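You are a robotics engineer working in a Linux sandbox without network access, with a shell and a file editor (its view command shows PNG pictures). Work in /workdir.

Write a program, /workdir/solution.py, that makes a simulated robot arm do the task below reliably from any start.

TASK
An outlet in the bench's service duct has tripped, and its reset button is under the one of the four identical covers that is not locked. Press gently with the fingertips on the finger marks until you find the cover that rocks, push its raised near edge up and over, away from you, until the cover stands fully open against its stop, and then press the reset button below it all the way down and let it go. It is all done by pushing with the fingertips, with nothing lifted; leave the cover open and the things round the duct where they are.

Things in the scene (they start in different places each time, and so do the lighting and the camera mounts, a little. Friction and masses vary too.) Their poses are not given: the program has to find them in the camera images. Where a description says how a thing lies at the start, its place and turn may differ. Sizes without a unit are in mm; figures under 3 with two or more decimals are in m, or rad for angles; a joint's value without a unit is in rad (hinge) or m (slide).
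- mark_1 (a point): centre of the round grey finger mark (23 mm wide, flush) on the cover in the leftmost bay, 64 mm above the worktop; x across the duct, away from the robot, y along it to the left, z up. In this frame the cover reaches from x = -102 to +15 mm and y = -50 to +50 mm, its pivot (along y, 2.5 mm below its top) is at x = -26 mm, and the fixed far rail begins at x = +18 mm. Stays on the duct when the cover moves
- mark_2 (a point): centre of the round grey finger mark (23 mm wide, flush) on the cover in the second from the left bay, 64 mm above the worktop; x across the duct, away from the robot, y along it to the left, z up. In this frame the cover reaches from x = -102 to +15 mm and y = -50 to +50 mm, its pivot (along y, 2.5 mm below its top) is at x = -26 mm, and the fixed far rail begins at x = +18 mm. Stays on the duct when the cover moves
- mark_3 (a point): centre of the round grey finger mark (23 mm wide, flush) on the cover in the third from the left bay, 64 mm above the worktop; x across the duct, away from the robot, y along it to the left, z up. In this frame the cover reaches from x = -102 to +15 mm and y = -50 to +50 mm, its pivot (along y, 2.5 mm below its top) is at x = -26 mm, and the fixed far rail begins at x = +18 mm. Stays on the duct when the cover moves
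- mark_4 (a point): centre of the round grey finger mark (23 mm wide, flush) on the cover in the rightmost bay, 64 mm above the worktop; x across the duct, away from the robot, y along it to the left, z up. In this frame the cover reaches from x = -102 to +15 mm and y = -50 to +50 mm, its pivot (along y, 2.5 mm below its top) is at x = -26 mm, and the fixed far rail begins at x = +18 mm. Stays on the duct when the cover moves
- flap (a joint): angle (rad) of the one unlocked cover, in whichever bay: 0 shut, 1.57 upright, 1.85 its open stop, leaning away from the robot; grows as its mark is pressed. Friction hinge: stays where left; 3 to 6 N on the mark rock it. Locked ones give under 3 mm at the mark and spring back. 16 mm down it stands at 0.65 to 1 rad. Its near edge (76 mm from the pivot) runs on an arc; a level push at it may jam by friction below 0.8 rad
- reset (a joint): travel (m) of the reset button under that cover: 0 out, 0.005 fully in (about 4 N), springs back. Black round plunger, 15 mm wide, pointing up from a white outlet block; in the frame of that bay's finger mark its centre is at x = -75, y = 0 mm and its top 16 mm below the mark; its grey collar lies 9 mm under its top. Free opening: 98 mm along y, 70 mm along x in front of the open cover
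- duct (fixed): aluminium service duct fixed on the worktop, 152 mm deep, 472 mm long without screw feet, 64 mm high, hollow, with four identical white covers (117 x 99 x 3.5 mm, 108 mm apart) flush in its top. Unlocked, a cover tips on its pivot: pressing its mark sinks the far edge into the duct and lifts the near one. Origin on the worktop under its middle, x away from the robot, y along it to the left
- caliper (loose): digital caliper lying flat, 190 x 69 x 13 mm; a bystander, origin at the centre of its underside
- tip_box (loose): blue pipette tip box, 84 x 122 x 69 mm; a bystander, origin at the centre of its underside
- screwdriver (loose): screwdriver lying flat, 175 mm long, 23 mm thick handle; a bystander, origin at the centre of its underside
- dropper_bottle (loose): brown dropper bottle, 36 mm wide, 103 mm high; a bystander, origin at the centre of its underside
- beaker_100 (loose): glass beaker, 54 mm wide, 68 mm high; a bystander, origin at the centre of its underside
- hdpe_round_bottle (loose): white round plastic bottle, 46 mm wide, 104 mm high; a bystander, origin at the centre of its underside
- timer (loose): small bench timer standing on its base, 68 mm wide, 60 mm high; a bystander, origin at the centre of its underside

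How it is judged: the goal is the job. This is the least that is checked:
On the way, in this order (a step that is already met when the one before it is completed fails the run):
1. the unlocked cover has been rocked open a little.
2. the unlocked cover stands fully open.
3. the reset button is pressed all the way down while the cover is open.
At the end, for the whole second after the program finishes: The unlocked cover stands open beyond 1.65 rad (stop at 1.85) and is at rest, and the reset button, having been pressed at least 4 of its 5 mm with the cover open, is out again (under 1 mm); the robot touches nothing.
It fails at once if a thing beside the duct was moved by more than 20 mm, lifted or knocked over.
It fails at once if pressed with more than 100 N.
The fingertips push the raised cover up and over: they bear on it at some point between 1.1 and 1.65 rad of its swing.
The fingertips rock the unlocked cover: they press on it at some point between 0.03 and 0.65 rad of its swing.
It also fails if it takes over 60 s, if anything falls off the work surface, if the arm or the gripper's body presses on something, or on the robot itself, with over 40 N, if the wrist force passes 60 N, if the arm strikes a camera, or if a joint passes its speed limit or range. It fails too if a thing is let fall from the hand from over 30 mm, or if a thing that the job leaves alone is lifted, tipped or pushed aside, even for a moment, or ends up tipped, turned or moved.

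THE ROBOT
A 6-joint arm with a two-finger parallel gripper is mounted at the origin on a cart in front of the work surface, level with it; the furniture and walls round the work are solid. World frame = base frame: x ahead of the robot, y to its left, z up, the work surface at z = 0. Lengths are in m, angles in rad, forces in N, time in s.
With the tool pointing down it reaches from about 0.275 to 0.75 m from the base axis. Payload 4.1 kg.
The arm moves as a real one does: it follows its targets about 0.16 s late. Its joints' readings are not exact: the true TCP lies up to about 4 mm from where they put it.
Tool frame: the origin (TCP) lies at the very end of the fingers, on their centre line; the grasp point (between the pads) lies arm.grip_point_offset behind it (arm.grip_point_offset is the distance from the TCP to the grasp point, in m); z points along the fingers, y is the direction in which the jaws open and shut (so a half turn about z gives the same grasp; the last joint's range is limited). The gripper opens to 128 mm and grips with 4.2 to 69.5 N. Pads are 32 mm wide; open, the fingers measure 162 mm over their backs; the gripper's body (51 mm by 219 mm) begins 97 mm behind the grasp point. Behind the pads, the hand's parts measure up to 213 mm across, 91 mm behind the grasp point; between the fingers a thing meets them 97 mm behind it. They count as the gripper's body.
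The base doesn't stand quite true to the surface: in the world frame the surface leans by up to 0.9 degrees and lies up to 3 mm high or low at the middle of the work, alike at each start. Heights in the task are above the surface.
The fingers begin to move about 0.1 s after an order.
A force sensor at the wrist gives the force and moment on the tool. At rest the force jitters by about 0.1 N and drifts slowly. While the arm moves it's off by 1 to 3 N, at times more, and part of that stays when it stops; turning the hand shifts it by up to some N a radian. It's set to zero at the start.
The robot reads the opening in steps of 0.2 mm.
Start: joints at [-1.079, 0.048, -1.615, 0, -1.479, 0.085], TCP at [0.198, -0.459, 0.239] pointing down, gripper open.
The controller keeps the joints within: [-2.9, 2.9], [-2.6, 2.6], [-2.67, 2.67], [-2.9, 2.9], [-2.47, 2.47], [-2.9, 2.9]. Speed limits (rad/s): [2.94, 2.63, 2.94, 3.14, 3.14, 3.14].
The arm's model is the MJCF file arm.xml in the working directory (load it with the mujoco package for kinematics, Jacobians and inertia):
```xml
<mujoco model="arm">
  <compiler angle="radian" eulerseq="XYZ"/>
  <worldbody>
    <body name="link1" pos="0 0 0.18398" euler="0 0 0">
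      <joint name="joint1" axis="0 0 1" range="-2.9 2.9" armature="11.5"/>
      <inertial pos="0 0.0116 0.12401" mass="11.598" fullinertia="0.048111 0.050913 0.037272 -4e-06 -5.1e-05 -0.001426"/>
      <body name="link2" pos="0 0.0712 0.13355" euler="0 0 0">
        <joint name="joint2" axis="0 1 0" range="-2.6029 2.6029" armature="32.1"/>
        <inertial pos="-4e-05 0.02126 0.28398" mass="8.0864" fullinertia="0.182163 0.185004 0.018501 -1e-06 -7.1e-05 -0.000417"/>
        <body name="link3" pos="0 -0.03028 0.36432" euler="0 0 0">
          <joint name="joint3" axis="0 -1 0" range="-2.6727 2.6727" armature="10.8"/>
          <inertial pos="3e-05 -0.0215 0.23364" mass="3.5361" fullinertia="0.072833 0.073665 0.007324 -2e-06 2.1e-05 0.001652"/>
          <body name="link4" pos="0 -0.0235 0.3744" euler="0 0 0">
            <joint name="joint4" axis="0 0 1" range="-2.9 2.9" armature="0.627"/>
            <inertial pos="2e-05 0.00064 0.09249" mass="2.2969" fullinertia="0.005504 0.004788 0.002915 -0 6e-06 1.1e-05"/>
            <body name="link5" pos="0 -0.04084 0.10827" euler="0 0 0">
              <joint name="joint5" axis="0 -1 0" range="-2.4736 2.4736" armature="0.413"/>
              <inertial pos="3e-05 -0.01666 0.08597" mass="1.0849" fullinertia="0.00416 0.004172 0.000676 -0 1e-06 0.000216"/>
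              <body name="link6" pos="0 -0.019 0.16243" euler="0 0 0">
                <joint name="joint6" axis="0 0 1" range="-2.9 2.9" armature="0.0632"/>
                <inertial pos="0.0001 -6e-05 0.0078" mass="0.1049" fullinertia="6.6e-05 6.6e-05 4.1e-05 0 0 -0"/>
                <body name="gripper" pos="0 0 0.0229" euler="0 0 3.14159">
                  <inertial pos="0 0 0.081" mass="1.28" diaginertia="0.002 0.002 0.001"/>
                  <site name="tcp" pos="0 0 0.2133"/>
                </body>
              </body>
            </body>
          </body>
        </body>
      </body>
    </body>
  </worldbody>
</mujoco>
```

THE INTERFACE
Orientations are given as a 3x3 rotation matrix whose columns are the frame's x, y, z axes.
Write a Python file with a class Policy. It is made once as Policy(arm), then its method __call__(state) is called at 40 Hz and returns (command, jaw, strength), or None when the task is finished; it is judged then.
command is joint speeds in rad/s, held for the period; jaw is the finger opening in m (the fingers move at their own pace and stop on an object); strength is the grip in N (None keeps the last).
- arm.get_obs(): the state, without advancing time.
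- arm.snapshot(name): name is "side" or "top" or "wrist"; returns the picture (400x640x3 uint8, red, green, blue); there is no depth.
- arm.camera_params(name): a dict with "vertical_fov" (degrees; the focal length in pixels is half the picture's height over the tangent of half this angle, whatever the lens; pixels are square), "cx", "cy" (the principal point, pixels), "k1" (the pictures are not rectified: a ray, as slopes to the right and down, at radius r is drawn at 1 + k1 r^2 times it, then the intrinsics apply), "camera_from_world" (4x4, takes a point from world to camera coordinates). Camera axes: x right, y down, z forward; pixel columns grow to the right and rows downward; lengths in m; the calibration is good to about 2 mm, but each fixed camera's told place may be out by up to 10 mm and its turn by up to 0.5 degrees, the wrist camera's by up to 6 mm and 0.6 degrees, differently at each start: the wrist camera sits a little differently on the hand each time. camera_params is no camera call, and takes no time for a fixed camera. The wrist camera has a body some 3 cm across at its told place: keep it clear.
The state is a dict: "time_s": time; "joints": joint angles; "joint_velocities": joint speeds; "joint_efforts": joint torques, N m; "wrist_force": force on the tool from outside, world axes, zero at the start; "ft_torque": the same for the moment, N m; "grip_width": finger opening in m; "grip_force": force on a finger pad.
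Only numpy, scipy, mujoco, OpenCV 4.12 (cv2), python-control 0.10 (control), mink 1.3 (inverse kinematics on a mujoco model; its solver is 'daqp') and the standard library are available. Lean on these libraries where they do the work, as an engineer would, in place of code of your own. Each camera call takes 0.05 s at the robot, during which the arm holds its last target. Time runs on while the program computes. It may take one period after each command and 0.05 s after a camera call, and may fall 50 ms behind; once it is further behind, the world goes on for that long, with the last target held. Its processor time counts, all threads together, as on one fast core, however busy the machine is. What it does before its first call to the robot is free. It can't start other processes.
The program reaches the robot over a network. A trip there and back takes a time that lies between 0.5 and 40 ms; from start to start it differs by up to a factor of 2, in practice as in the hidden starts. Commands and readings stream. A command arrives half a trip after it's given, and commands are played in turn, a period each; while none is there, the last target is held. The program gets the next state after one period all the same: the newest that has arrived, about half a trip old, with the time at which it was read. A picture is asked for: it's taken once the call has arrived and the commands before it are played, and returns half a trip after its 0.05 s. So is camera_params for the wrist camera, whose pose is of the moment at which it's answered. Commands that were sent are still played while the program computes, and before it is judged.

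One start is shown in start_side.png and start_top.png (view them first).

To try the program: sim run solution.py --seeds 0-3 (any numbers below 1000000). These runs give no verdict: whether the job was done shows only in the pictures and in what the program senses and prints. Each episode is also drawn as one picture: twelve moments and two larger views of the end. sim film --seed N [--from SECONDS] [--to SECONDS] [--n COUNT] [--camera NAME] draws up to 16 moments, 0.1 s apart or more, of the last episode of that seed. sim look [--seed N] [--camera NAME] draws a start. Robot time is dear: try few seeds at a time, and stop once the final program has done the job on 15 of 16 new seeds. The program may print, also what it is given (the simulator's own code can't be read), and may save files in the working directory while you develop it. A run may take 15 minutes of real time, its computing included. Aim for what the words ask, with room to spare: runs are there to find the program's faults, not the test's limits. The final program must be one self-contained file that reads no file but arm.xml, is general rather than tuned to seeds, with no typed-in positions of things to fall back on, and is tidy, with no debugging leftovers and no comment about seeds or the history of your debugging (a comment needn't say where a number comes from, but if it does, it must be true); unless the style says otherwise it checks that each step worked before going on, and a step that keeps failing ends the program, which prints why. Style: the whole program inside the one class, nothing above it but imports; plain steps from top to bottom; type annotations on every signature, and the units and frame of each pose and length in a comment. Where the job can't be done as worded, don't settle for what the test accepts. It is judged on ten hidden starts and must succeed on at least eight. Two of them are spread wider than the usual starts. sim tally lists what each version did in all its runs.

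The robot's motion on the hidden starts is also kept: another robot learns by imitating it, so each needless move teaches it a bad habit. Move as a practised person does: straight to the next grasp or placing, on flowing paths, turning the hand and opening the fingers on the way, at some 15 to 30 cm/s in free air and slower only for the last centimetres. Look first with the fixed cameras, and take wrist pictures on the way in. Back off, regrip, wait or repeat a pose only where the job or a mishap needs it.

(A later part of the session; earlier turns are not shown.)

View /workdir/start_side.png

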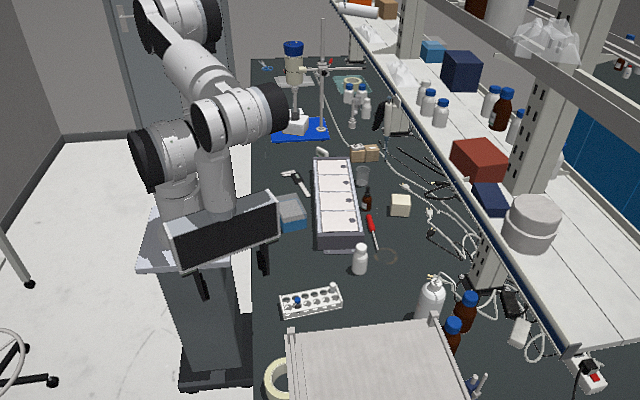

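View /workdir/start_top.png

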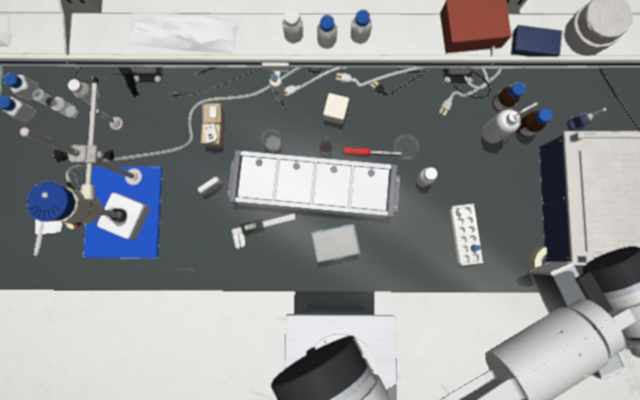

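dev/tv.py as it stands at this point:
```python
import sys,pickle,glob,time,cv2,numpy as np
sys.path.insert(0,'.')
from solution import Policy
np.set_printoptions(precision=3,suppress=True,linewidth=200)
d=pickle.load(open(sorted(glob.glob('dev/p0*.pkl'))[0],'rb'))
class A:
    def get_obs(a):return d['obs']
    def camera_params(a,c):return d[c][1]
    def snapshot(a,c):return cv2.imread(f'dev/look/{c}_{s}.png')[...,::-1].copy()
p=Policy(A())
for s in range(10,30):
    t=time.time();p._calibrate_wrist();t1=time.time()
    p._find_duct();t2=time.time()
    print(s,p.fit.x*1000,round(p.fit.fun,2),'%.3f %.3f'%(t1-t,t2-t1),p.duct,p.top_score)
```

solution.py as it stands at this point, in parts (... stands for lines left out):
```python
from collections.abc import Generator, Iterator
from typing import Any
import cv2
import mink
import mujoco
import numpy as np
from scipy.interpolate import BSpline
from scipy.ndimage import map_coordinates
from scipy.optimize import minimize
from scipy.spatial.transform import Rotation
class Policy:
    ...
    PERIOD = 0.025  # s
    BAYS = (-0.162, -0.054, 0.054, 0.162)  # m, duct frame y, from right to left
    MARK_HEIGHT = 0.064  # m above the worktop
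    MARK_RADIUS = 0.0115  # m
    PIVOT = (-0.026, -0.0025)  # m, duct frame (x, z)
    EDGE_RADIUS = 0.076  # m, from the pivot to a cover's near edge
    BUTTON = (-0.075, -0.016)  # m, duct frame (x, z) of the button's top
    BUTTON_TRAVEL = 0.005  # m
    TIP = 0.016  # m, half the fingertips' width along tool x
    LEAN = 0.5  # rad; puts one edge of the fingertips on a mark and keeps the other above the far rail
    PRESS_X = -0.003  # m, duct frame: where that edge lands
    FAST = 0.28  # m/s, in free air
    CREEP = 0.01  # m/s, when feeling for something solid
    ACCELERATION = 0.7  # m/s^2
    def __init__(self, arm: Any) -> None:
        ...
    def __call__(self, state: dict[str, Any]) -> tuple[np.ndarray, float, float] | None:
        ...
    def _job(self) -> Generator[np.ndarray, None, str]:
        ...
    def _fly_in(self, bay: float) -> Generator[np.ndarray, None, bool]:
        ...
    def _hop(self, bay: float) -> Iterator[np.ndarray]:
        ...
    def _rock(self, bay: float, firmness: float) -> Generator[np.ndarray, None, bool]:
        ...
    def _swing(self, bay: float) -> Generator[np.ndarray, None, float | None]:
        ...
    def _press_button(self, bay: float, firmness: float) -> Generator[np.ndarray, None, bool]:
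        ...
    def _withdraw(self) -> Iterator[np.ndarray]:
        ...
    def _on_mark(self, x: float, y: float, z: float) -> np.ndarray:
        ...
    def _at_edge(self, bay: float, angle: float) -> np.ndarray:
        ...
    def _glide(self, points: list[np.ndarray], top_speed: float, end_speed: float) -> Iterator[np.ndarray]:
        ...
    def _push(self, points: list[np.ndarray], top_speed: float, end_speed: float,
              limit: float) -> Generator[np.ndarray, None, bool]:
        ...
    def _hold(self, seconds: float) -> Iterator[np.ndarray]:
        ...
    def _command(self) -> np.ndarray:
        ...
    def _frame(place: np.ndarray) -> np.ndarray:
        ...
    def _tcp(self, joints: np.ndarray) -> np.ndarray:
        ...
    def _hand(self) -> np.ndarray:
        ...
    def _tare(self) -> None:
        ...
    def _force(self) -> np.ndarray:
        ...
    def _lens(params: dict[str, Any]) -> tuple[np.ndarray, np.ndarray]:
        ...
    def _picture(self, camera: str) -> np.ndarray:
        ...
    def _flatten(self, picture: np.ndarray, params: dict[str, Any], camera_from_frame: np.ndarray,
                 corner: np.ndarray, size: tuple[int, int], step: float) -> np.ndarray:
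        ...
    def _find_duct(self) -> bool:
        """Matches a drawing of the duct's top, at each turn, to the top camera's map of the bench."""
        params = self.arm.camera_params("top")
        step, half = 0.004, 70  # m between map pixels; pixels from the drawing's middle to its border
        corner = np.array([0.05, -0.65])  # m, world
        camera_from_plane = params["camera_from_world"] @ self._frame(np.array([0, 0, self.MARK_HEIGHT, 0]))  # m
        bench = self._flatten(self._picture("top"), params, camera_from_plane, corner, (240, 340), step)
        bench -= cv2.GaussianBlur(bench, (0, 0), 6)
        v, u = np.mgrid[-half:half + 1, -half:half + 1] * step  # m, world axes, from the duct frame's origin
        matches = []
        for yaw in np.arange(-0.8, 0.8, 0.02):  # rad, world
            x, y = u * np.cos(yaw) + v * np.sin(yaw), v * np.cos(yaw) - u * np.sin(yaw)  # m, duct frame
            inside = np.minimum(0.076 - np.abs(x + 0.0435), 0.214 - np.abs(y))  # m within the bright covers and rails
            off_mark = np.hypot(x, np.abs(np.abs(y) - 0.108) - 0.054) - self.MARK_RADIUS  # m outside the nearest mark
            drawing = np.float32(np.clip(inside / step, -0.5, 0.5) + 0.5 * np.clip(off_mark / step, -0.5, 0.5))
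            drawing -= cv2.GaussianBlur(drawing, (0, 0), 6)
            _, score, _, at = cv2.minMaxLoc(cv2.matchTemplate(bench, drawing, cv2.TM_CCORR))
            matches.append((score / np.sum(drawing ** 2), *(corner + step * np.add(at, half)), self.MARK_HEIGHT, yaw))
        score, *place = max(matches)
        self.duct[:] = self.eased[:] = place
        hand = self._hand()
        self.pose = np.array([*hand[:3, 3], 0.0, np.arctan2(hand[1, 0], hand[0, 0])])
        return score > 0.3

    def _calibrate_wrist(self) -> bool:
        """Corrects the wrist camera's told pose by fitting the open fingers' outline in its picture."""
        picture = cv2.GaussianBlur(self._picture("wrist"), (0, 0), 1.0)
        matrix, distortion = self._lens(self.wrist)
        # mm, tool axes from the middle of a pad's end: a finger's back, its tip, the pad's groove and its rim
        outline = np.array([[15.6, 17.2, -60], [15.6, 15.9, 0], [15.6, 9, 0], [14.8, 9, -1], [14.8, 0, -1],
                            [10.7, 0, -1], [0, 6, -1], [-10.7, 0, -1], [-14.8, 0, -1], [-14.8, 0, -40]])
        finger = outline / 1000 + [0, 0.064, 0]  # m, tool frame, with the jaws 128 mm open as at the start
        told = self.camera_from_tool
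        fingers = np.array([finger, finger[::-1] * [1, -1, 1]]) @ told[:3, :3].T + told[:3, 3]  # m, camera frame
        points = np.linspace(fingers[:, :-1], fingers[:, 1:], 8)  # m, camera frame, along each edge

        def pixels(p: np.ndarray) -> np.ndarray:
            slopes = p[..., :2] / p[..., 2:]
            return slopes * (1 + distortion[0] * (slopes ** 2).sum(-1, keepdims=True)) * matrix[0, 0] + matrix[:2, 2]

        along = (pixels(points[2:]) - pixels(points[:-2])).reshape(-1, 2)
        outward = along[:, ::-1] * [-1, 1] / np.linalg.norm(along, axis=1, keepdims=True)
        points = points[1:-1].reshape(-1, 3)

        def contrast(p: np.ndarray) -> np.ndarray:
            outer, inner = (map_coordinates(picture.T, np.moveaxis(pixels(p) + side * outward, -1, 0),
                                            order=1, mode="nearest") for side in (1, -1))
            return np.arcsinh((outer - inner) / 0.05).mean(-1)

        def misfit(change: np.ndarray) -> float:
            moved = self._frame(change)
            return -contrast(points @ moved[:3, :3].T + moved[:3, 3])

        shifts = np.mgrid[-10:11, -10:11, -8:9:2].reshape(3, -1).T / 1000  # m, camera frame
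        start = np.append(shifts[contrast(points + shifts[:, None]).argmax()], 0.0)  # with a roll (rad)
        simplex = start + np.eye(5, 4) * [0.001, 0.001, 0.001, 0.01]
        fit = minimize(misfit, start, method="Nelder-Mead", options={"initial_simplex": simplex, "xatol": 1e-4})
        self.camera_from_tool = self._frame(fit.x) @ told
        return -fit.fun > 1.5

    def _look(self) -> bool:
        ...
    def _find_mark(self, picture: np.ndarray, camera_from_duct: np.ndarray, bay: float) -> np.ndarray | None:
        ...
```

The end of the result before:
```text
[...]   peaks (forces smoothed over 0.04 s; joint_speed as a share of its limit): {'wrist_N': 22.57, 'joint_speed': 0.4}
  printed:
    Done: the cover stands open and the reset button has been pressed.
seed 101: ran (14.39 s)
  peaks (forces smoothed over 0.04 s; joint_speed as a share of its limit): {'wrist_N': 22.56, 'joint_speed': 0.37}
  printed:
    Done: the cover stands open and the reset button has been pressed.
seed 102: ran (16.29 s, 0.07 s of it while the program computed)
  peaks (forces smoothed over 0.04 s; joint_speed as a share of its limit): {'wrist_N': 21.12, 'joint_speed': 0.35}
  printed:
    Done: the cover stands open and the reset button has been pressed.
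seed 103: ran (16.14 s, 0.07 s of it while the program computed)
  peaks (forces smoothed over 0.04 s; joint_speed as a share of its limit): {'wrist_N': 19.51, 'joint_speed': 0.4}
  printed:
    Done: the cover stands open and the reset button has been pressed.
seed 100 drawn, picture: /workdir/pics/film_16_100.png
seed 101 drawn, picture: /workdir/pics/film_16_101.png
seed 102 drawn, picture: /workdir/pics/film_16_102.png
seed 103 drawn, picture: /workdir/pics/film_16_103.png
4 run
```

```bash
cd /workdir; cat > dev/ends.py <<'E'
import cv2,sys,glob,numpy as np
ims=[]
for s in range(int(sys.argv[1]),int(sys.argv[2])+1):
    im=cv2.imread(glob.glob(f'pics/film_*_{s}.png')[0]);a=np.hstack([im[0:225,0:300][60:190,90:220].repeat(2,0).repeat(2,1),im[450:675,900:1200][60:190,90:220].repeat(2,0).repeat(2,1)])
    e=cv2.resize(im[675:],(693,260));r=np.hstack([a,e]);cv2.putText(r,str(s),(4,250),0,.7,(0,0,255),2);ims.append(r)
cv2.imwrite('dev/a.png',np.vstack(ims))
E
python dev/ends.py 100 103
```

View /workdir/dev/a.png

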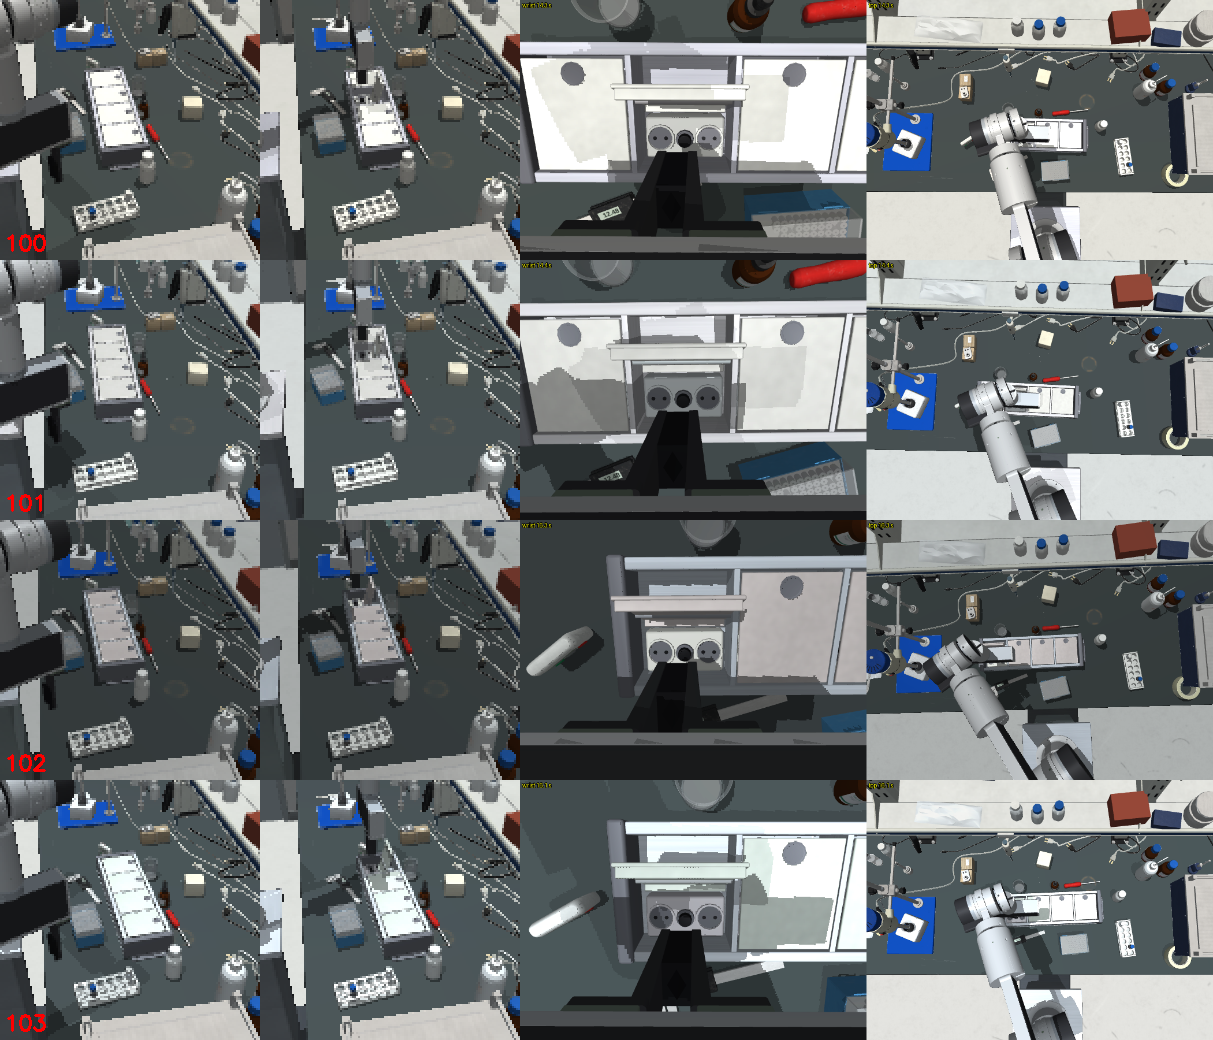

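```bash
cd /workdir; sim run solution.py --seeds 104-109 | grep -v -e drawn -e printed; python dev/ends.py 104 109
```

View /workdir/dev/a.png

```text
seed 104: ran (11.12 s, 0.07 s of it while the program computed)
  peaks (forces smoothed over 0.04 s; joint_speed as a share of its limit): {'wrist_N': 17.92, 'joint_speed': 0.39}
    Done: the cover stands open and the reset button has been pressed.
seed 105: ran (10.59 s)
  peaks (forces smoothed over 0.04 s; joint_speed as a share of its limit): {'wrist_N': 21.19, 'joint_speed': 0.38}
    Done: the cover stands open and the reset button has been pressed.
seed 106: ran (16.27 s, 0.07 s of it while the program computed)
  peaks (forces smoothed over 0.04 s; joint_speed as a share of its limit): {'wrist_N': 19.32, 'joint_speed': 0.4}
    Done: the cover stands open and the reset button has been pressed.
seed 107: ran (14.53 s, 0.07 s of it while the program computed)
  peaks (forces smoothed over 0.04 s; joint_speed as a share of its limit): {'wrist_N': 20.49, 'joint_speed': 0.39}
    Done: the cover stands open and the reset button has been pressed.
seed 108: ran (12.82 s, 0.06 s of it while the program computed)
  peaks (forces smoothed over 0.04 s; joint_speed as a share of its limit): {'wrist_N': 21.02, 'joint_speed': 0.39}
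    Done: the cover stands open and the reset button has been pressed.
seed 109: ran (14.34 s, 0.05 s of it while the program computed)
  peaks (forces smoothed over 0.04 s; joint_speed as a share of its limit): {'wrist_N': 20.46, 'joint_speed': 0.4}
    Done: the cover stands open and the reset button has been pressed.
6 run
```

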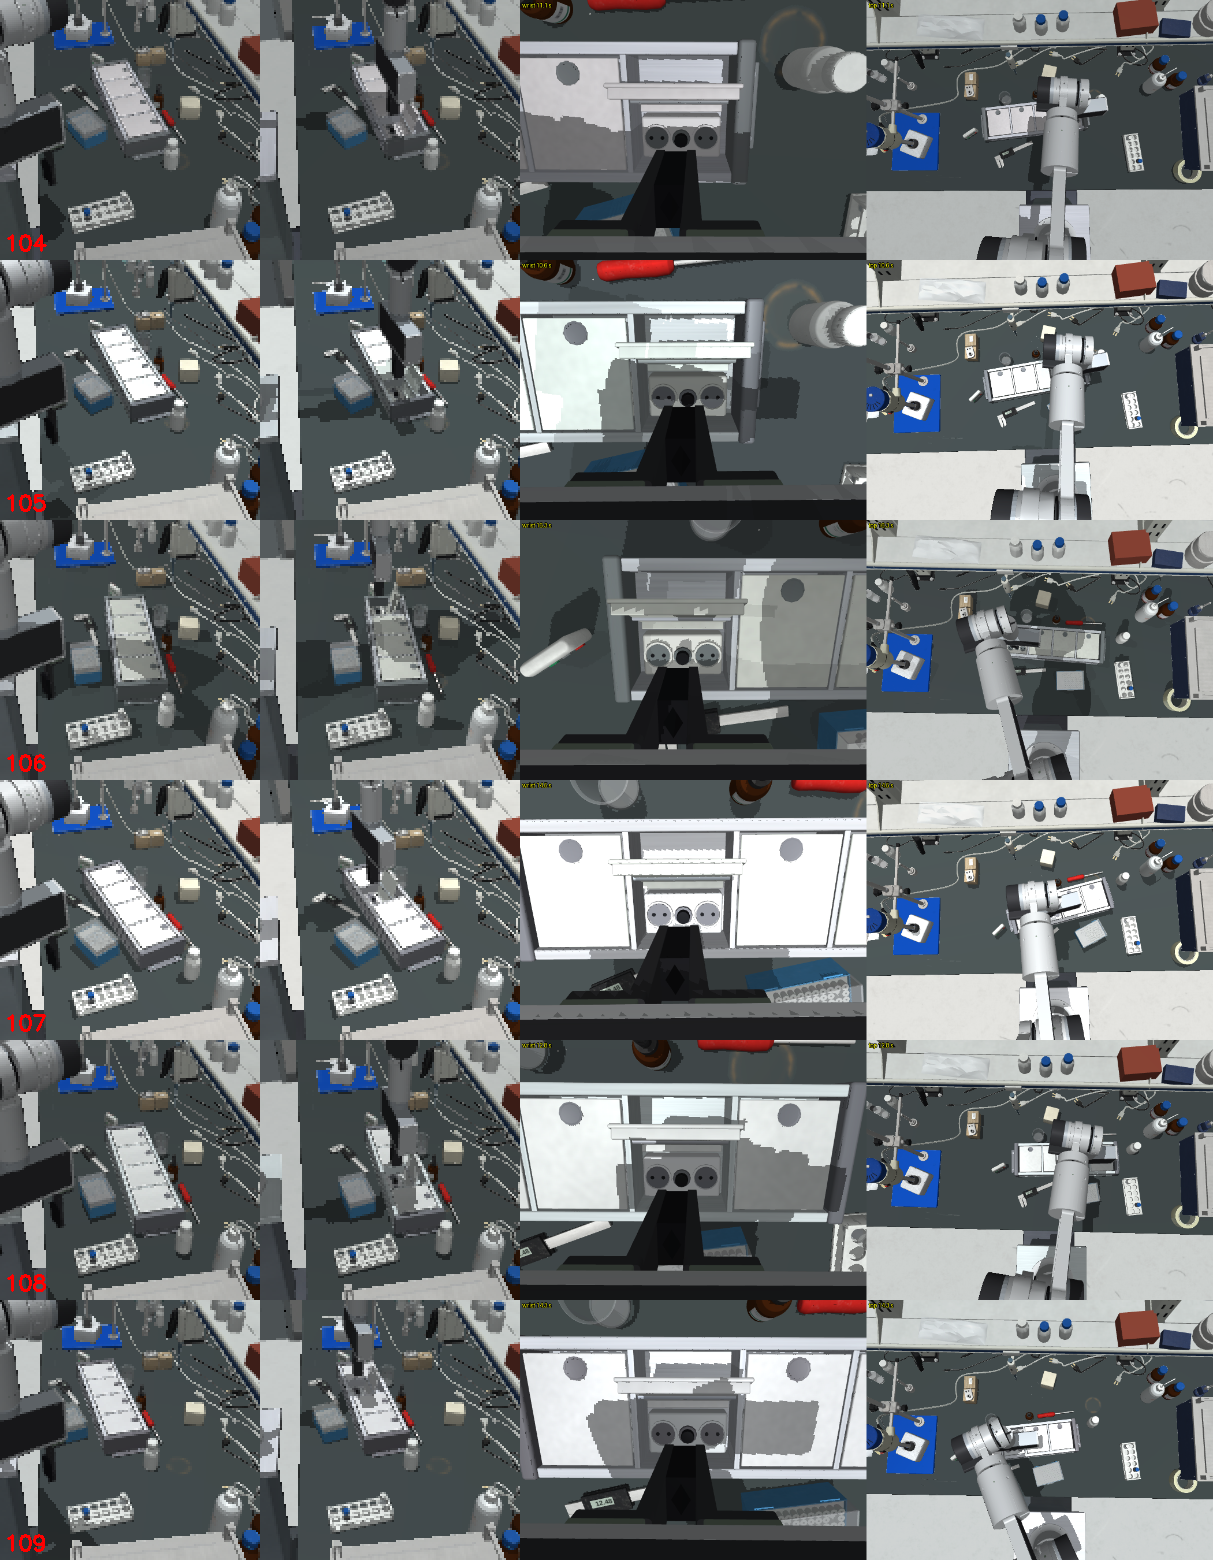

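```bash
cd /workdir; for s in 106 $(seq 200 279); do for c in wrist top; do f=$(sim look --seed $s --camera $c | sed 's/picture: //'); mv $f dev/look/${c}_$s.png; done; done
cat > dev/tv.py <<'E'
import sys,pickle,glob,time,cv2,numpy as np
src=open('solution.py').read().replace("        return score > 0.3","        self.ts=score;self.alt=max(m[0] for m in matches if abs(m[4]-place[3])>.25)\n        return score > 0.3").replace("        return -fit.fun > 1.5","        self.fit=fit\n        return -fit.fun > 1.5")
exec(src)
np.set_printoptions(precision=3,suppress=True,linewidth=200)
d=pickle.load(open(sorted(glob.glob('dev/p0*.pkl'))[0],'rb'))
class A:
    def get_obs(a):return d['obs']
    def camera_params(a,c):return d[c][1]
    def snapshot(a,c):return cv2.imread(f'dev/look/{c}_{s}.png')[...,::-1].copy()
R=[]
for s in [106,*range(200,280)]:
    p=Policy(A());p._calibrate_wrist();p._find_duct();R.append([s,p.ts,p.alt,-p.fit.fun,*p.fit.x*1000,*p.duct])
R=np.array(R);print(R[np.argsort(R[:,1])[:8]]);print(R[np.argsort(R[:,3])[:5]]);print(R.min(0));print(R.max(0))
ims=[]
for r in R[np.argsort(R[:,1])[:6]]:
    im=cv2.imread(f'dev/look/top_{int(r[0])}.png');c=d['top'][1];K,k=Policy._lens(c);T=c['camera_from_world']@Policy._frame(r[8:])
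    for b in Policy.BAYS:
        x=K@(T@[0,b,0,1])[:3];cv2.circle(im,tuple((x[:2]/x[2]).round().astype(int)),6,(0,0,255))
    ims.append(im[50:330,100:540])
cv2.imwrite('dev/a.png',np.vstack([np.hstack(ims[:3]),np.hstack(ims[3:])]))
E
python dev/tv.py
```

View /workdir/dev/a.png

```text
[[212.      0.563   0.168   3.497  -2.972   7.103  -0.375  -2.573   0.594   0.07    0.064   0.1  ]
 [275.      0.572   0.19    3.1    -4.066   1.48   -1.569  -2.37    0.602   0.066   0.064  -0.2  ]
 [219.      0.583   0.186   3.936   1.145   0.91   -2.927   3.892   0.61    0.034   0.064   0.2  ]
 [235.      0.602   0.186   3.82   -4.179   1.561  -1.318   8.614   0.602  -0.054   0.064   0.12 ]
 [245.      0.603   0.155   3.458  -3.018   1.64   -0.216   4.272   0.574   0.138   0.064   0.16 ]
 [274.      0.608   0.244   3.514   0.741   2.023   2.199  -2.549   0.534   0.07    0.064   0.34 ]
 [221.      0.614   0.209   3.154  -0.743  -1.258  -1.35   -0.475   0.582  -0.018   0.064  -0.22 ]
 [226.      0.615   0.182   3.756   0.256   2.735   3.6     8.555   0.582  -0.038   0.064   0.1  ]]
[[257.      0.87    0.2     2.852   3.385   4.923  -2.088   4.698   0.57    0.058   0.064   0.08 ]
 [106.      0.728   0.237   3.01    0.363   0.69   -2.509   1.397   0.57   -0.014   0.064  -0.12 ]
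 [252.      0.744   0.286   3.056  -4.663   3.067  -3.16    2.209   0.598   0.034   0.064  -0.24 ]
 [273.      0.639   0.167   3.098  -1.69    5.137  -1.451  -0.268   0.558  -0.002   0.064   0.24 ]
 [275.      0.572   0.19    3.1    -4.066   1.48   -1.569  -2.37    0.602   0.066   0.064  -0.2  ]]
[106.      0.563   0.155   2.852  -4.663  -4.622  -5.428  -9.379   0.482  -0.066   0.064  -0.32 ]
[279.      1.015   0.308   3.99    5.025   7.103   5.791  11.416   0.618   0.206   0.064   0.38 ]
```

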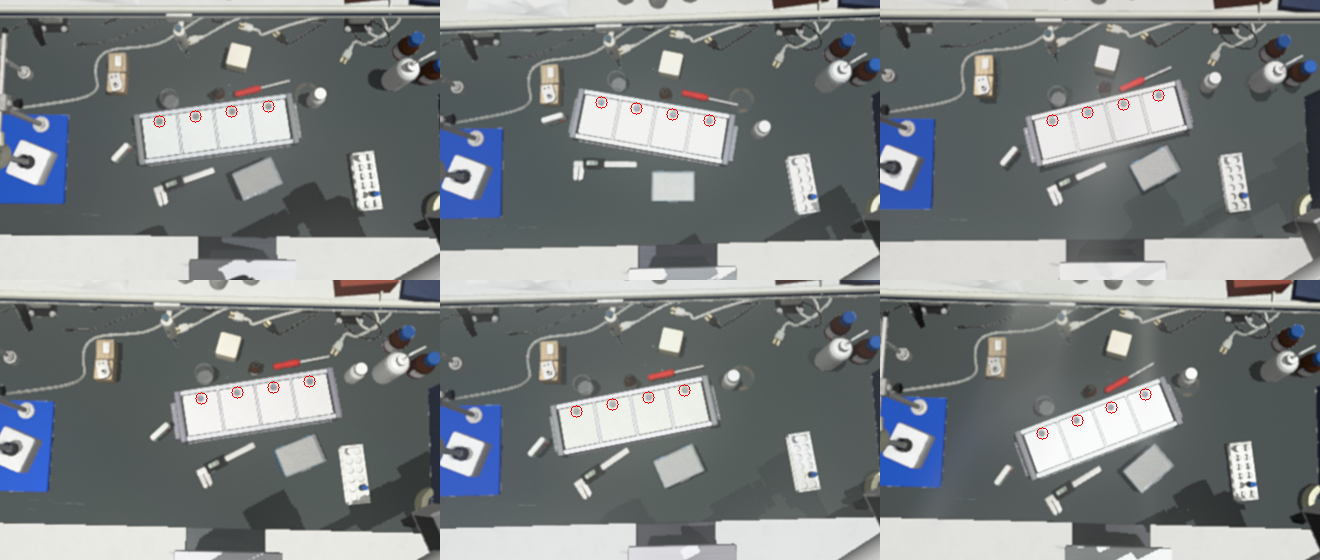

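```bash
cd /workdir; cat >> dev/tv.py <<'E'
R=R[1:];S=[]
for key in (R[:,8],-R[:,9],R[:,9],R[:,11],-R[:,11],R[:,3]):
    S.append(next(int(R[i,0]) for i in np.argsort(key) if int(R[i,0]) not in S))
open('dev/S','w').write(' '.join(map(str,S)));print(R[np.isin(R[:,0],S)][:,[0,8,9,11]])
E
python dev/tv.py | tail -6; for s in $(cat dev/S); do sim run solution.py --seeds $s | grep -v -e drawn -e printed -e '1 run'; done
sed -i 's/for s in range(int(sys.argv\[1\]),int(sys.argv\[2\])+1)/for s in sys.argv[1:]/' dev/ends.py; python dev/ends.py $(cat dev/S); sim tally
```

View /workdir/dev/a.png

```text
[[206.      0.534   0.102   0.38 ]
 [214.      0.482  -0.038   0.14 ]
 [215.      0.606  -0.066   0.08 ]
 [249.      0.55    0.206   0.22 ]
 [257.      0.57    0.058   0.08 ]
 [260.      0.53    0.066  -0.32 ]]
seed 214: ran (15.75 s, 0.05 s of it while the program computed)
  peaks (forces smoothed over 0.04 s; joint_speed as a share of its limit): {'wrist_N': 22.54, 'joint_speed': 0.4}
    Done: the cover stands open and the reset button has been pressed.
seed 249: ran (11.28 s, 0.05 s of it while the program computed)
  peaks (forces smoothed over 0.04 s; joint_speed as a share of its limit): {'wrist_N': 20.64, 'joint_speed': 0.4}
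    Done: the cover stands open and the reset button has been pressed.
seed 215: ran (14.36 s, 0.05 s of it while the program computed)
  peaks (forces smoothed over 0.04 s; joint_speed as a share of its limit): {'wrist_N': 21.24, 'joint_speed': 0.4}
    Done: the cover stands open and the reset button has been pressed.
seed 260: ran (16.18 s, 0.07 s of it while the program computed)
  peaks (forces smoothed over 0.04 s; joint_speed as a share of its limit): {'wrist_N': 17.81, 'joint_speed': 0.33}
    Done: the cover stands open and the reset button has been pressed.
seed 206: ran (16.52 s, 0.05 s of it while the program computed)
  peaks (forces smoothed over 0.04 s; joint_speed as a share of its limit): {'wrist_N': 21.22, 'joint_speed': 0.41}
    Done: the cover stands open and the reset button has been pressed.
seed 257: ran (12.75 s, 0.06 s of it while the program computed)
  peaks (forces smoothed over 0.04 s; joint_speed as a share of its limit): {'wrist_N': 20.55, 'joint_speed': 0.41}
    Done: the cover stands open and the reset button has been pressed.
version 1, dev/probe0.py: 3 runs, on seeds 0-2; peak wrist force 0 N, highest fall 0 mm, largest shift of a thing to be left alone 0 mm
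version 2, dev/r.py: 1 runs, on seeds 0; peak wrist force 2 N, highest fall 0 mm, largest shift of a thing to be left alone 0 mm
version 3, dev/r.py: 2 runs, on seeds 0-1; peak wrist force 31 N, highest fall 0 mm, largest shift of a thing to be left alone 0 mm
version 4, dev/r.py: 4 runs, on seeds 2-5; peak wrist force 22 N, highest fall 0 mm, largest shift of a thing to be left alone 0 mm
version 5, dev/fa.py: 1 runs, on seeds 1; peak wrist force 24 N, highest fall 0 mm, largest shift of a thing to be left alone 0 mm
version 6, dev/fb.py: 1 runs, on seeds 3; peak wrist force 21 N, highest fall 0 mm, largest shift of a thing to be left alone 0 mm
version 7, solution.py as it stands: 16 runs, on seeds 100-109,206,214-215,249,257,260; peak wrist force 23 N, highest fall 0 mm, largest shift of a thing to be left alone 0 mm
```

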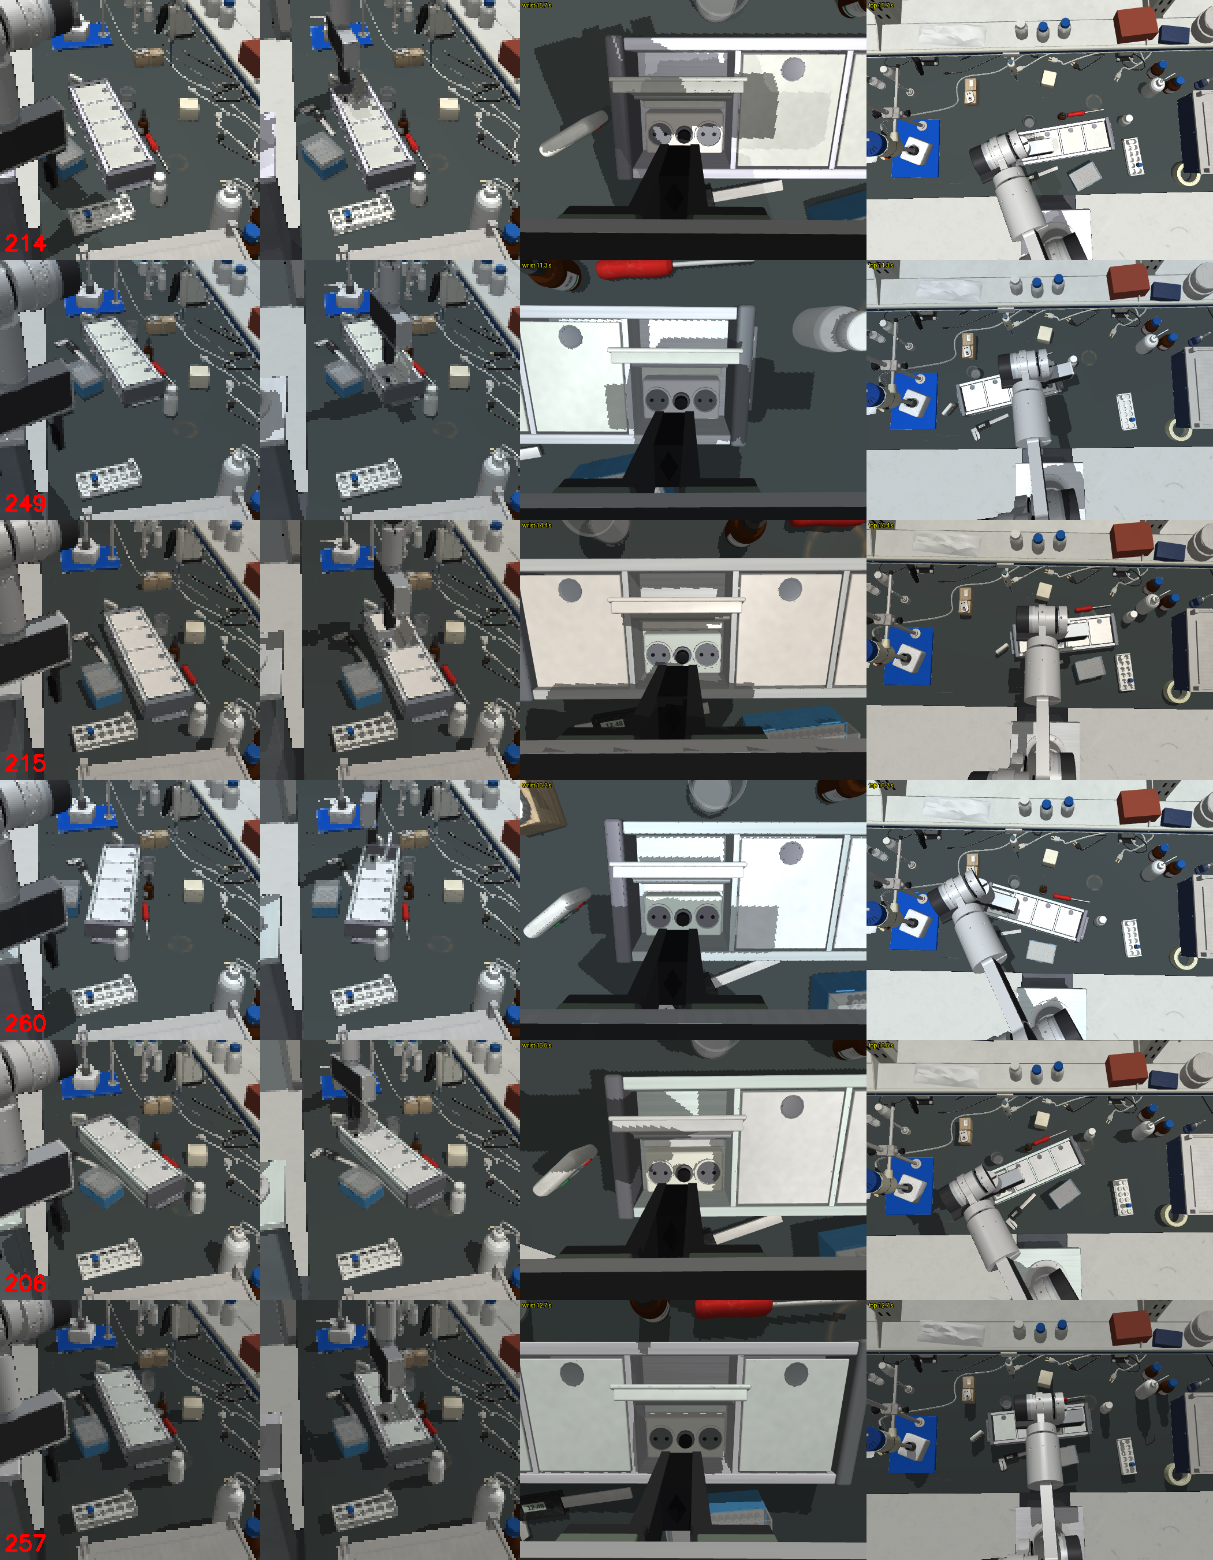

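```bash
cd /workdir; sed -n '1,60p;165,400p' solution.py; grep -n -i -E "seed|debug|pickle|dbg" solution.py
```

```text
from collections.abc import Generator, Iterator
from typing import Any

import cv2
import mink
import mujoco
import numpy as np
from scipy.interpolate import BSpline
from scipy.ndimage import map_coordinates
from scipy.optimize import minimize
from scipy.spatial.transform import Rotation


class Policy:
    """Finds the duct's unlocked cover, swings it open and presses the reset button under it.

    Frames: world is the robot's base; tool is at the TCP; duct has its origin midway along the row
    of finger marks, x across the duct away from the robot, y along it to the left, z up.
    A hand pose is (x, y, z, lean, turn): the TCP in the duct frame (m), the fingers' lean from
    straight down towards +x (rad), and the hand's turn about z (rad).
    All paths are lists of hand poses.
    A bay is named by the y of its mark (m, duct frame).
    Steps that move are generators: they yield joint speeds (rad/s) and return how they went.
    """

    PERIOD = 0.025  # s
    BAYS = (-0.162, -0.054, 0.054, 0.162)  # m, duct frame y, from right to left
    MARK_HEIGHT = 0.064  # m above the worktop
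    MARK_RADIUS = 0.0115  # m
    PIVOT = (-0.026, -0.0025)  # m, duct frame (x, z)
    EDGE_RADIUS = 0.076  # m, from the pivot to a cover's near edge
    BUTTON = (-0.075, -0.016)  # m, duct frame (x, z) of the button's top
    BUTTON_TRAVEL = 0.005  # m
    TIP = 0.016  # m, half the fingertips' width along tool x
    LEAN = 0.5  # rad; puts one edge of the fingertips on a mark and keeps the other above the far rail
    PRESS_X = -0.003  # m, duct frame: where that edge lands
    FAST = 0.28  # m/s, in free air
    CREEP = 0.01  # m/s, when feeling for something solid
    ACCELERATION = 0.7  # m/s^2

    def __init__(self, arm: Any) -> None:
        self.arm = arm
        model = mujoco.MjModel.from_xml_path("arm.xml")
        self.target = mink.Configuration(model)
        self.reading = mink.Configuration(model)
        self.task = mink.FrameTask("tcp", "site", position_cost=1.0, orientation_cost=0.3)
        self.limits = [mink.ConfigurationLimit(model, min_distance_from_limits=0.03),
                       mink.VelocityLimit(model, {f"joint{i}": 2.0 for i in range(1, 7)})]
        self.state = arm.get_obs()
        self.target.update(self.state["joints"])
        self.wrist = arm.camera_params("wrist")
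        self.camera_from_tool = self.wrist["camera_from_world"] @ self._tcp(self.state["joints"])  # 4x4, m
        self.duct = np.zeros(4)  # m and rad, world: (x, y, z, yaw) of the duct frame
        self.eased = np.zeros((2, 4))  # the same, smoothed once and twice
        self.pose = np.zeros(5)  # hand pose last commanded
        self.speed = 0.0  # m/s along the path, last commanded
        self.forces: list[np.ndarray] = []  # N, world axes, one for each period
        self.zero = np.zeros(3)  # N, world axes: the reading with nothing touched
        self.steps = self._job()

        x, _, z, _ = self._hand() @ [self.TIP, 0, 0, 1]  # m, duct frame: the fingertips' leading edge
        return float(np.arctan2(z - self.PIVOT[1], self.PIVOT[0] - x))

    def _press_button(self, bay: float, firmness: float) -> Generator[np.ndarray, None, bool]:
        """Presses down with up to firmness (N); True if the fingers stopped where the button's travel ends."""
        x, top = self.BUTTON  # m, duct frame
        way = [np.array([x, bay, z, 0, 0]) for z in (self.pose[2] + 0.005, top + 0.03, top + 0.002)]
        yield from self._glide(way, self.FAST, self.CREEP)
        self._tare()
        if (yield from self._push([np.array([x, bay, top - 0.012, 0, 0])], self.CREEP, 0.0, firmness)):
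            return False
        depth = top - self._hand()[2, 3]  # m below the button's top; its collar lies at 0.009
        return self.BUTTON_TRAVEL - 0.001 < depth < 0.009

    def _withdraw(self) -> Iterator[np.ndarray]:
        """Lifts the hand 0.08 m straight up."""
        yield from self._glide([self.pose + [0, 0, 0.08, 0, 0]], self.FAST, 0.0)

    # ---- Hand poses ----

    def _on_mark(self, x: float, y: float, z: float) -> np.ndarray:
        """Leaning hand pose with the fingertips' lower edge at (x, y, z) (m, duct frame)."""
        return np.array([x + self.TIP * np.cos(self.LEAN), y, z + self.TIP * np.sin(self.LEAN), self.LEAN, 0.0])

    def _at_edge(self, bay: float, angle: float) -> np.ndarray:
        """Upright hand pose with the fingertips against the near edge of a cover standing at angle (rad)."""
        # m that the fingertips reach down past the edge. It shrinks, so that friction lifts the edge and can't jam it.
        overlap = np.interp(angle, [0.5, 1.2], [0.020, 0.011])
        radius = self.EDGE_RADIUS - (overlap if angle > np.pi / 2 else 0.0)  # m, from the pivot to the contact
        x = self.PIVOT[0] - radius * np.cos(angle) - self.TIP
        return np.array([x, bay, self.PIVOT[1] + self.EDGE_RADIUS * np.sin(angle) - overlap, 0.0, 0.0])

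    # ---- Motion and touch ----

    def _glide(self, points: list[np.ndarray], top_speed: float, end_speed: float) -> Iterator[np.ndarray]:
        """Follows a spline from the present hand pose, past the given ones, to the last (speeds in m/s)."""
        control = np.array([self.pose, *points])
        degree = min(3, len(points))
        knots = np.r_[np.zeros(degree), np.linspace(0, 1, len(control) - degree + 1), np.ones(degree)]
        poses = BSpline(knots, control, degree)(np.linspace(0, 1, 150))
        chords = np.diff(poses, axis=0) * [1, 1, 1, 0.2, 0.1]  # m; turning counts as travel too
        lengths = np.linalg.norm(chords, axis=1) + 1e-9  # m
        travel = np.r_[0.0, np.cumsum(lengths)]  # m
        curvature = np.linalg.norm(np.diff(chords / lengths[:, None], axis=0), axis=1) / lengths[1:] + 1e-6  # 1/m
        squares = np.r_[self.speed ** 2, np.minimum(top_speed ** 2, self.ACCELERATION / curvature), end_speed ** 2]
        speed = np.sqrt((squares + 2 * self.ACCELERATION * np.abs(travel[:, None] - travel)).min(axis=1))  # m/s
        times = np.r_[0.0, np.cumsum(2 * lengths / (speed[:-1] + speed[1:]))]  # s
        for t in np.linspace(0, times[-1], max(1, round(times[-1] / self.PERIOD)) + 1)[1:]:
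            self.speed = np.interp(t, times, speed)
            self.pose = np.array([np.interp(t, times, column) for column in poses.T])
            yield self._command()

    def _push(self, points: list[np.ndarray], top_speed: float, end_speed: float,
              limit: float) -> Generator[np.ndarray, None, bool]:
        """Glides until the force passes limit (N); True if the path's end came first."""
        for speeds in self._glide(points, top_speed, end_speed):
            yield speeds
            if np.linalg.norm(self._force()) > limit:
                return False
        return True

    def _hold(self, seconds: float) -> Iterator[np.ndarray]:
        for _ in range(round(seconds / self.PERIOD)):
            yield self._command()

    def _command(self) -> np.ndarray:
        """Joint speeds (rad/s) to the present hand pose, easing in any new sighting of the duct."""
        self.eased[0] += 0.3 * (self.duct - self.eased[0])
        self.eased[1] += 0.3 * (self.eased[0] - self.eased[1])
        hand = np.eye(4)  # m, duct from tool
        hand[:3, :3] = Rotation.from_euler("ZYX", [self.pose[4], -self.pose[3], np.pi]).as_matrix()
        hand[:3, 3] = self.pose[:3]
        self.task.set_target(mink.SE3.from_matrix(self._frame(self.eased[1]) @ hand))
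        speeds = mink.solve_ik(self.target, [self.task], self.PERIOD, "daqp", damping=1e-6, limits=self.limits)
        self.target.integrate_inplace(speeds, self.PERIOD)
        return speeds

    @staticmethod
    def _frame(place: np.ndarray) -> np.ndarray:
        """The transform (4x4, m) that turns about z by place[3] (rad) and shifts by place[:3] (m)."""
        frame = np.eye(4)
        frame[:3, :3] = Rotation.from_euler("z", place[3]).as_matrix()
        frame[:3, 3] = place[:3]
        return frame

    def _tcp(self, joints: np.ndarray) -> np.ndarray:
        """World from tool (4x4, m) at these joint angles (rad)."""
        self.reading.update(joints)
        return self.reading.get_transform_frame_to_world("tcp", "site").as_matrix()

    def _hand(self) -> np.ndarray:
        """Duct from tool (4x4, m), as the joints now read."""
        return np.linalg.inv(self._frame(self.duct)) @ self._tcp(self.state["joints"])

    def _tare(self) -> None:
        self.zero = np.median(self.forces[-24:], axis=0)

    def _force(self) -> np.ndarray:
        """Force on the fingertips (N, world axes)."""
        return np.mean(self.forces[-2:], axis=0) - self.zero

    # ---- Vision ----

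    @staticmethod
    def _lens(params: dict[str, Any]) -> tuple[np.ndarray, np.ndarray]:
        """OpenCV's camera matrix (pixels) and distortion coefficients."""
        focal = 200.0 / np.tan(np.radians(params["vertical_fov"]) / 2)
        return (np.array([[focal, 0, params["cx"]], [0, focal, params["cy"]], [0, 0, 1.0]]),
                np.array([params["k1"], 0.0, 0.0, 0.0]))

    def _picture(self, camera: str) -> np.ndarray:
        """Log brightness, in which an edge is as strong in shadow as in light."""
        return np.log(cv2.cvtColor(self.arm.snapshot(camera), cv2.COLOR_RGB2GRAY).astype(np.float32) + 10.0)

    def _flatten(self, picture: np.ndarray, params: dict[str, Any], camera_from_frame: np.ndarray,
                 corner: np.ndarray, size: tuple[int, int], step: float) -> np.ndarray:
        """Map of a frame's plane z = 0: columns along x and rows along y from corner, step apart (m, that frame)."""
        frame_from_map = np.array([[step, 0, corner[0]], [0, step, corner[1]], [0, 0, 0], [0, 0, 1]])
        map_from_camera = np.linalg.inv(camera_from_frame[:3] @ frame_from_map)
        maps = cv2.initUndistortRectifyMap(*self._lens(params), None, map_from_camera, size, cv2.CV_32FC1)
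        return cv2.remap(picture, *maps, cv2.INTER_LINEAR, borderValue=float(np.median(picture[::8, ::8])))

    def _find_duct(self) -> bool:
        """Matches a drawing of the duct's top, at each turn, to the top camera's map of the bench."""
        params = self.arm.camera_params("top")
        step, half = 0.004, 70  # m between map pixels; pixels from the drawing's middle to its border
        corner = np.array([0.05, -0.65])  # m, world
        camera_from_plane = params["camera_from_world"] @ self._frame(np.array([0, 0, self.MARK_HEIGHT, 0]))  # m
        bench = self._flatten(self._picture("top"), params, camera_from_plane, corner, (240, 340), step)
        bench -= cv2.GaussianBlur(bench, (0, 0), 6)
        v, u = np.mgrid[-half:half + 1, -half:half + 1] * step  # m, world axes, from the duct frame's origin
        matches = []
        for yaw in np.arange(-0.8, 0.8, 0.02):  # rad, world
            x, y = u * np.cos(yaw) + v * np.sin(yaw), v * np.cos(yaw) - u * np.sin(yaw)  # m, duct frame
            inside = np.minimum(0.076 - np.abs(x + 0.0435), 0.214 - np.abs(y))  # m within the bright covers and rails
            off_mark = np.hypot(x, np.abs(np.abs(y) - 0.108) - 0.054) - self.MARK_RADIUS  # m outside the nearest mark
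            drawing = np.float32(np.clip(inside / step, -0.5, 0.5) + 0.5 * np.clip(off_mark / step, -0.5, 0.5))
            drawing -= cv2.GaussianBlur(drawing, (0, 0), 6)
            _, score, _, at = cv2.minMaxLoc(cv2.matchTemplate(bench, drawing, cv2.TM_CCORR))
            matches.append((score / np.sum(drawing ** 2), *(corner + step * np.add(at, half)), self.MARK_HEIGHT, yaw))
        score, *place = max(matches)
        self.duct[:] = self.eased[:] = place
        hand = self._hand()
        self.pose = np.array([*hand[:3, 3], 0.0, np.arctan2(hand[1, 0], hand[0, 0])])
        return score > 0.3

    def _calibrate_wrist(self) -> bool:
        """Corrects the wrist camera's told pose by fitting the open fingers' outline in its picture."""
        picture = cv2.GaussianBlur(self._picture("wrist"), (0, 0), 1.0)
        matrix, distortion = self._lens(self.wrist)
        # mm, tool axes from the middle of a pad's end: a finger's back, its tip, the pad's groove and its rim
        outline = np.array([[15.6, 17.2, -60], [15.6, 15.9, 0], [15.6, 9, 0], [14.8, 9, -1], [14.8, 0, -1],
                            [10.7, 0, -1], [0, 6, -1], [-10.7, 0, -1], [-14.8, 0, -1], [-14.8, 0, -40]])
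        finger = outline / 1000 + [0, 0.064, 0]  # m, tool frame, with the jaws 128 mm open as at the start
        told = self.camera_from_tool
        fingers = np.array([finger, finger[::-1] * [1, -1, 1]]) @ told[:3, :3].T + told[:3, 3]  # m, camera frame
        points = np.linspace(fingers[:, :-1], fingers[:, 1:], 8)  # m, camera frame, along each edge

        def pixels(p: np.ndarray) -> np.ndarray:
            slopes = p[..., :2] / p[..., 2:]
            return slopes * (1 + distortion[0] * (slopes ** 2).sum(-1, keepdims=True)) * matrix[0, 0] + matrix[:2, 2]

        along = (pixels(points[2:]) - pixels(points[:-2])).reshape(-1, 2)
        outward = along[:, ::-1] * [-1, 1] / np.linalg.norm(along, axis=1, keepdims=True)
        points = points[1:-1].reshape(-1, 3)

        def contrast(p: np.ndarray) -> np.ndarray:
            outer, inner = (map_coordinates(picture.T, np.moveaxis(pixels(p) + side * outward, -1, 0),
                                            order=1, mode="nearest") for side in (1, -1))
            return np.arcsinh((outer - inner) / 0.05).mean(-1)

        def misfit(change: np.ndarray) -> float:
            moved = self._frame(change)
            return -contrast(points @ moved[:3, :3].T + moved[:3, 3])

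        shifts = np.mgrid[-10:11, -10:11, -8:9:2].reshape(3, -1).T / 1000  # m, camera frame
        start = np.append(shifts[contrast(points + shifts[:, None]).argmax()], 0.0)  # with a roll (rad)
        simplex = start + np.eye(5, 4) * [0.001, 0.001, 0.001, 0.01]
        fit = minimize(misfit, start, method="Nelder-Mead", options={"initial_simplex": simplex, "xatol": 1e-4})
        self.camera_from_tool = self._frame(fit.x) @ told
        return -fit.fun > 1.5

    def _look(self) -> bool:
        """Places the duct anew from a wrist picture; False if it doesn't show two marks rightly spaced."""
        picture = self._picture("wrist")
        state = self.arm.get_obs()
        joints = state["joints"] - 0.05 * state["joint_velocities"]  # rad, when the camera call began
        camera_from_duct = self.camera_from_tool @ np.linalg.inv(self._tcp(joints)) @ self._frame(self.duct)  # m
        seen = {bay: mark for bay in self.BAYS if (mark := self._find_mark(picture, camera_from_duct, bay)) is not None}
        if len(seen) < 2:
            return False
        along, origin = np.polyfit(list(seen), list(seen.values()), 1)
        scale = np.linalg.norm(along)  # the marks' known spacing tells how far off their plane is
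        if abs(scale - 1) > 0.07 or abs(along[0]) > 0.07:
            return False
        eye = np.linalg.inv(camera_from_duct)[:, 3]  # m, duct frame
        origin = self._frame(self.duct) @ (eye + (np.r_[origin, 0, 1] - eye) / scale)  # m, world
        self.duct = np.r_[origin[:3], self.duct[3] + np.arctan2(-along[0], along[1])]
        return True

    def _find_mark(self, picture: np.ndarray, camera_from_duct: np.ndarray, bay: float) -> np.ndarray | None:
        """Where the ray to the bay's mark meets the plane z = 0 (m, duct frame x and y), if the whole mark shows."""
        step, half, rim = 0.001, 50, 12  # m between map pixels; pixels to the map's border; pixels a mark needs
        corner = np.array([0.0, bay]) - half * step  # m, duct frame
        flat = self._flatten(picture, self.wrist, camera_from_duct, corner, (2 * half + 1, 2 * half + 1), step)
        slope = np.array(np.gradient(cv2.GaussianBlur(flat, (0, 0), 0.6)))
        slope /= np.hypot(*slope) + 0.015
        # Round a dark disc the brightness rises outwards; a shadow's edge may spoil two of its eight arcs.
        rises, width = [], 2 * (half - rim) + 1
        for angle in (np.arange(48) + 0.5) * np.pi / 24:
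            outward = np.array([np.sin(angle), np.cos(angle)])
            row, column = rim + np.round(outward * self.MARK_RADIUS / step).astype(int)
            rises.append(np.tensordot(outward, slope, 1)[row:row + width, column:column + width])
        arcs = np.mean(np.split(np.array(rises), 8), axis=1)
        score = np.sort(arcs, axis=0)[2:5].mean(axis=0)
        if score.max() < 0.65:
            return None
        peak = cv2.moments(np.maximum(score - 0.8 * score.max(), 0))
        return corner + step * (rim + np.array([peak["m10"], peak["m01"]]) / peak["m00"])
```

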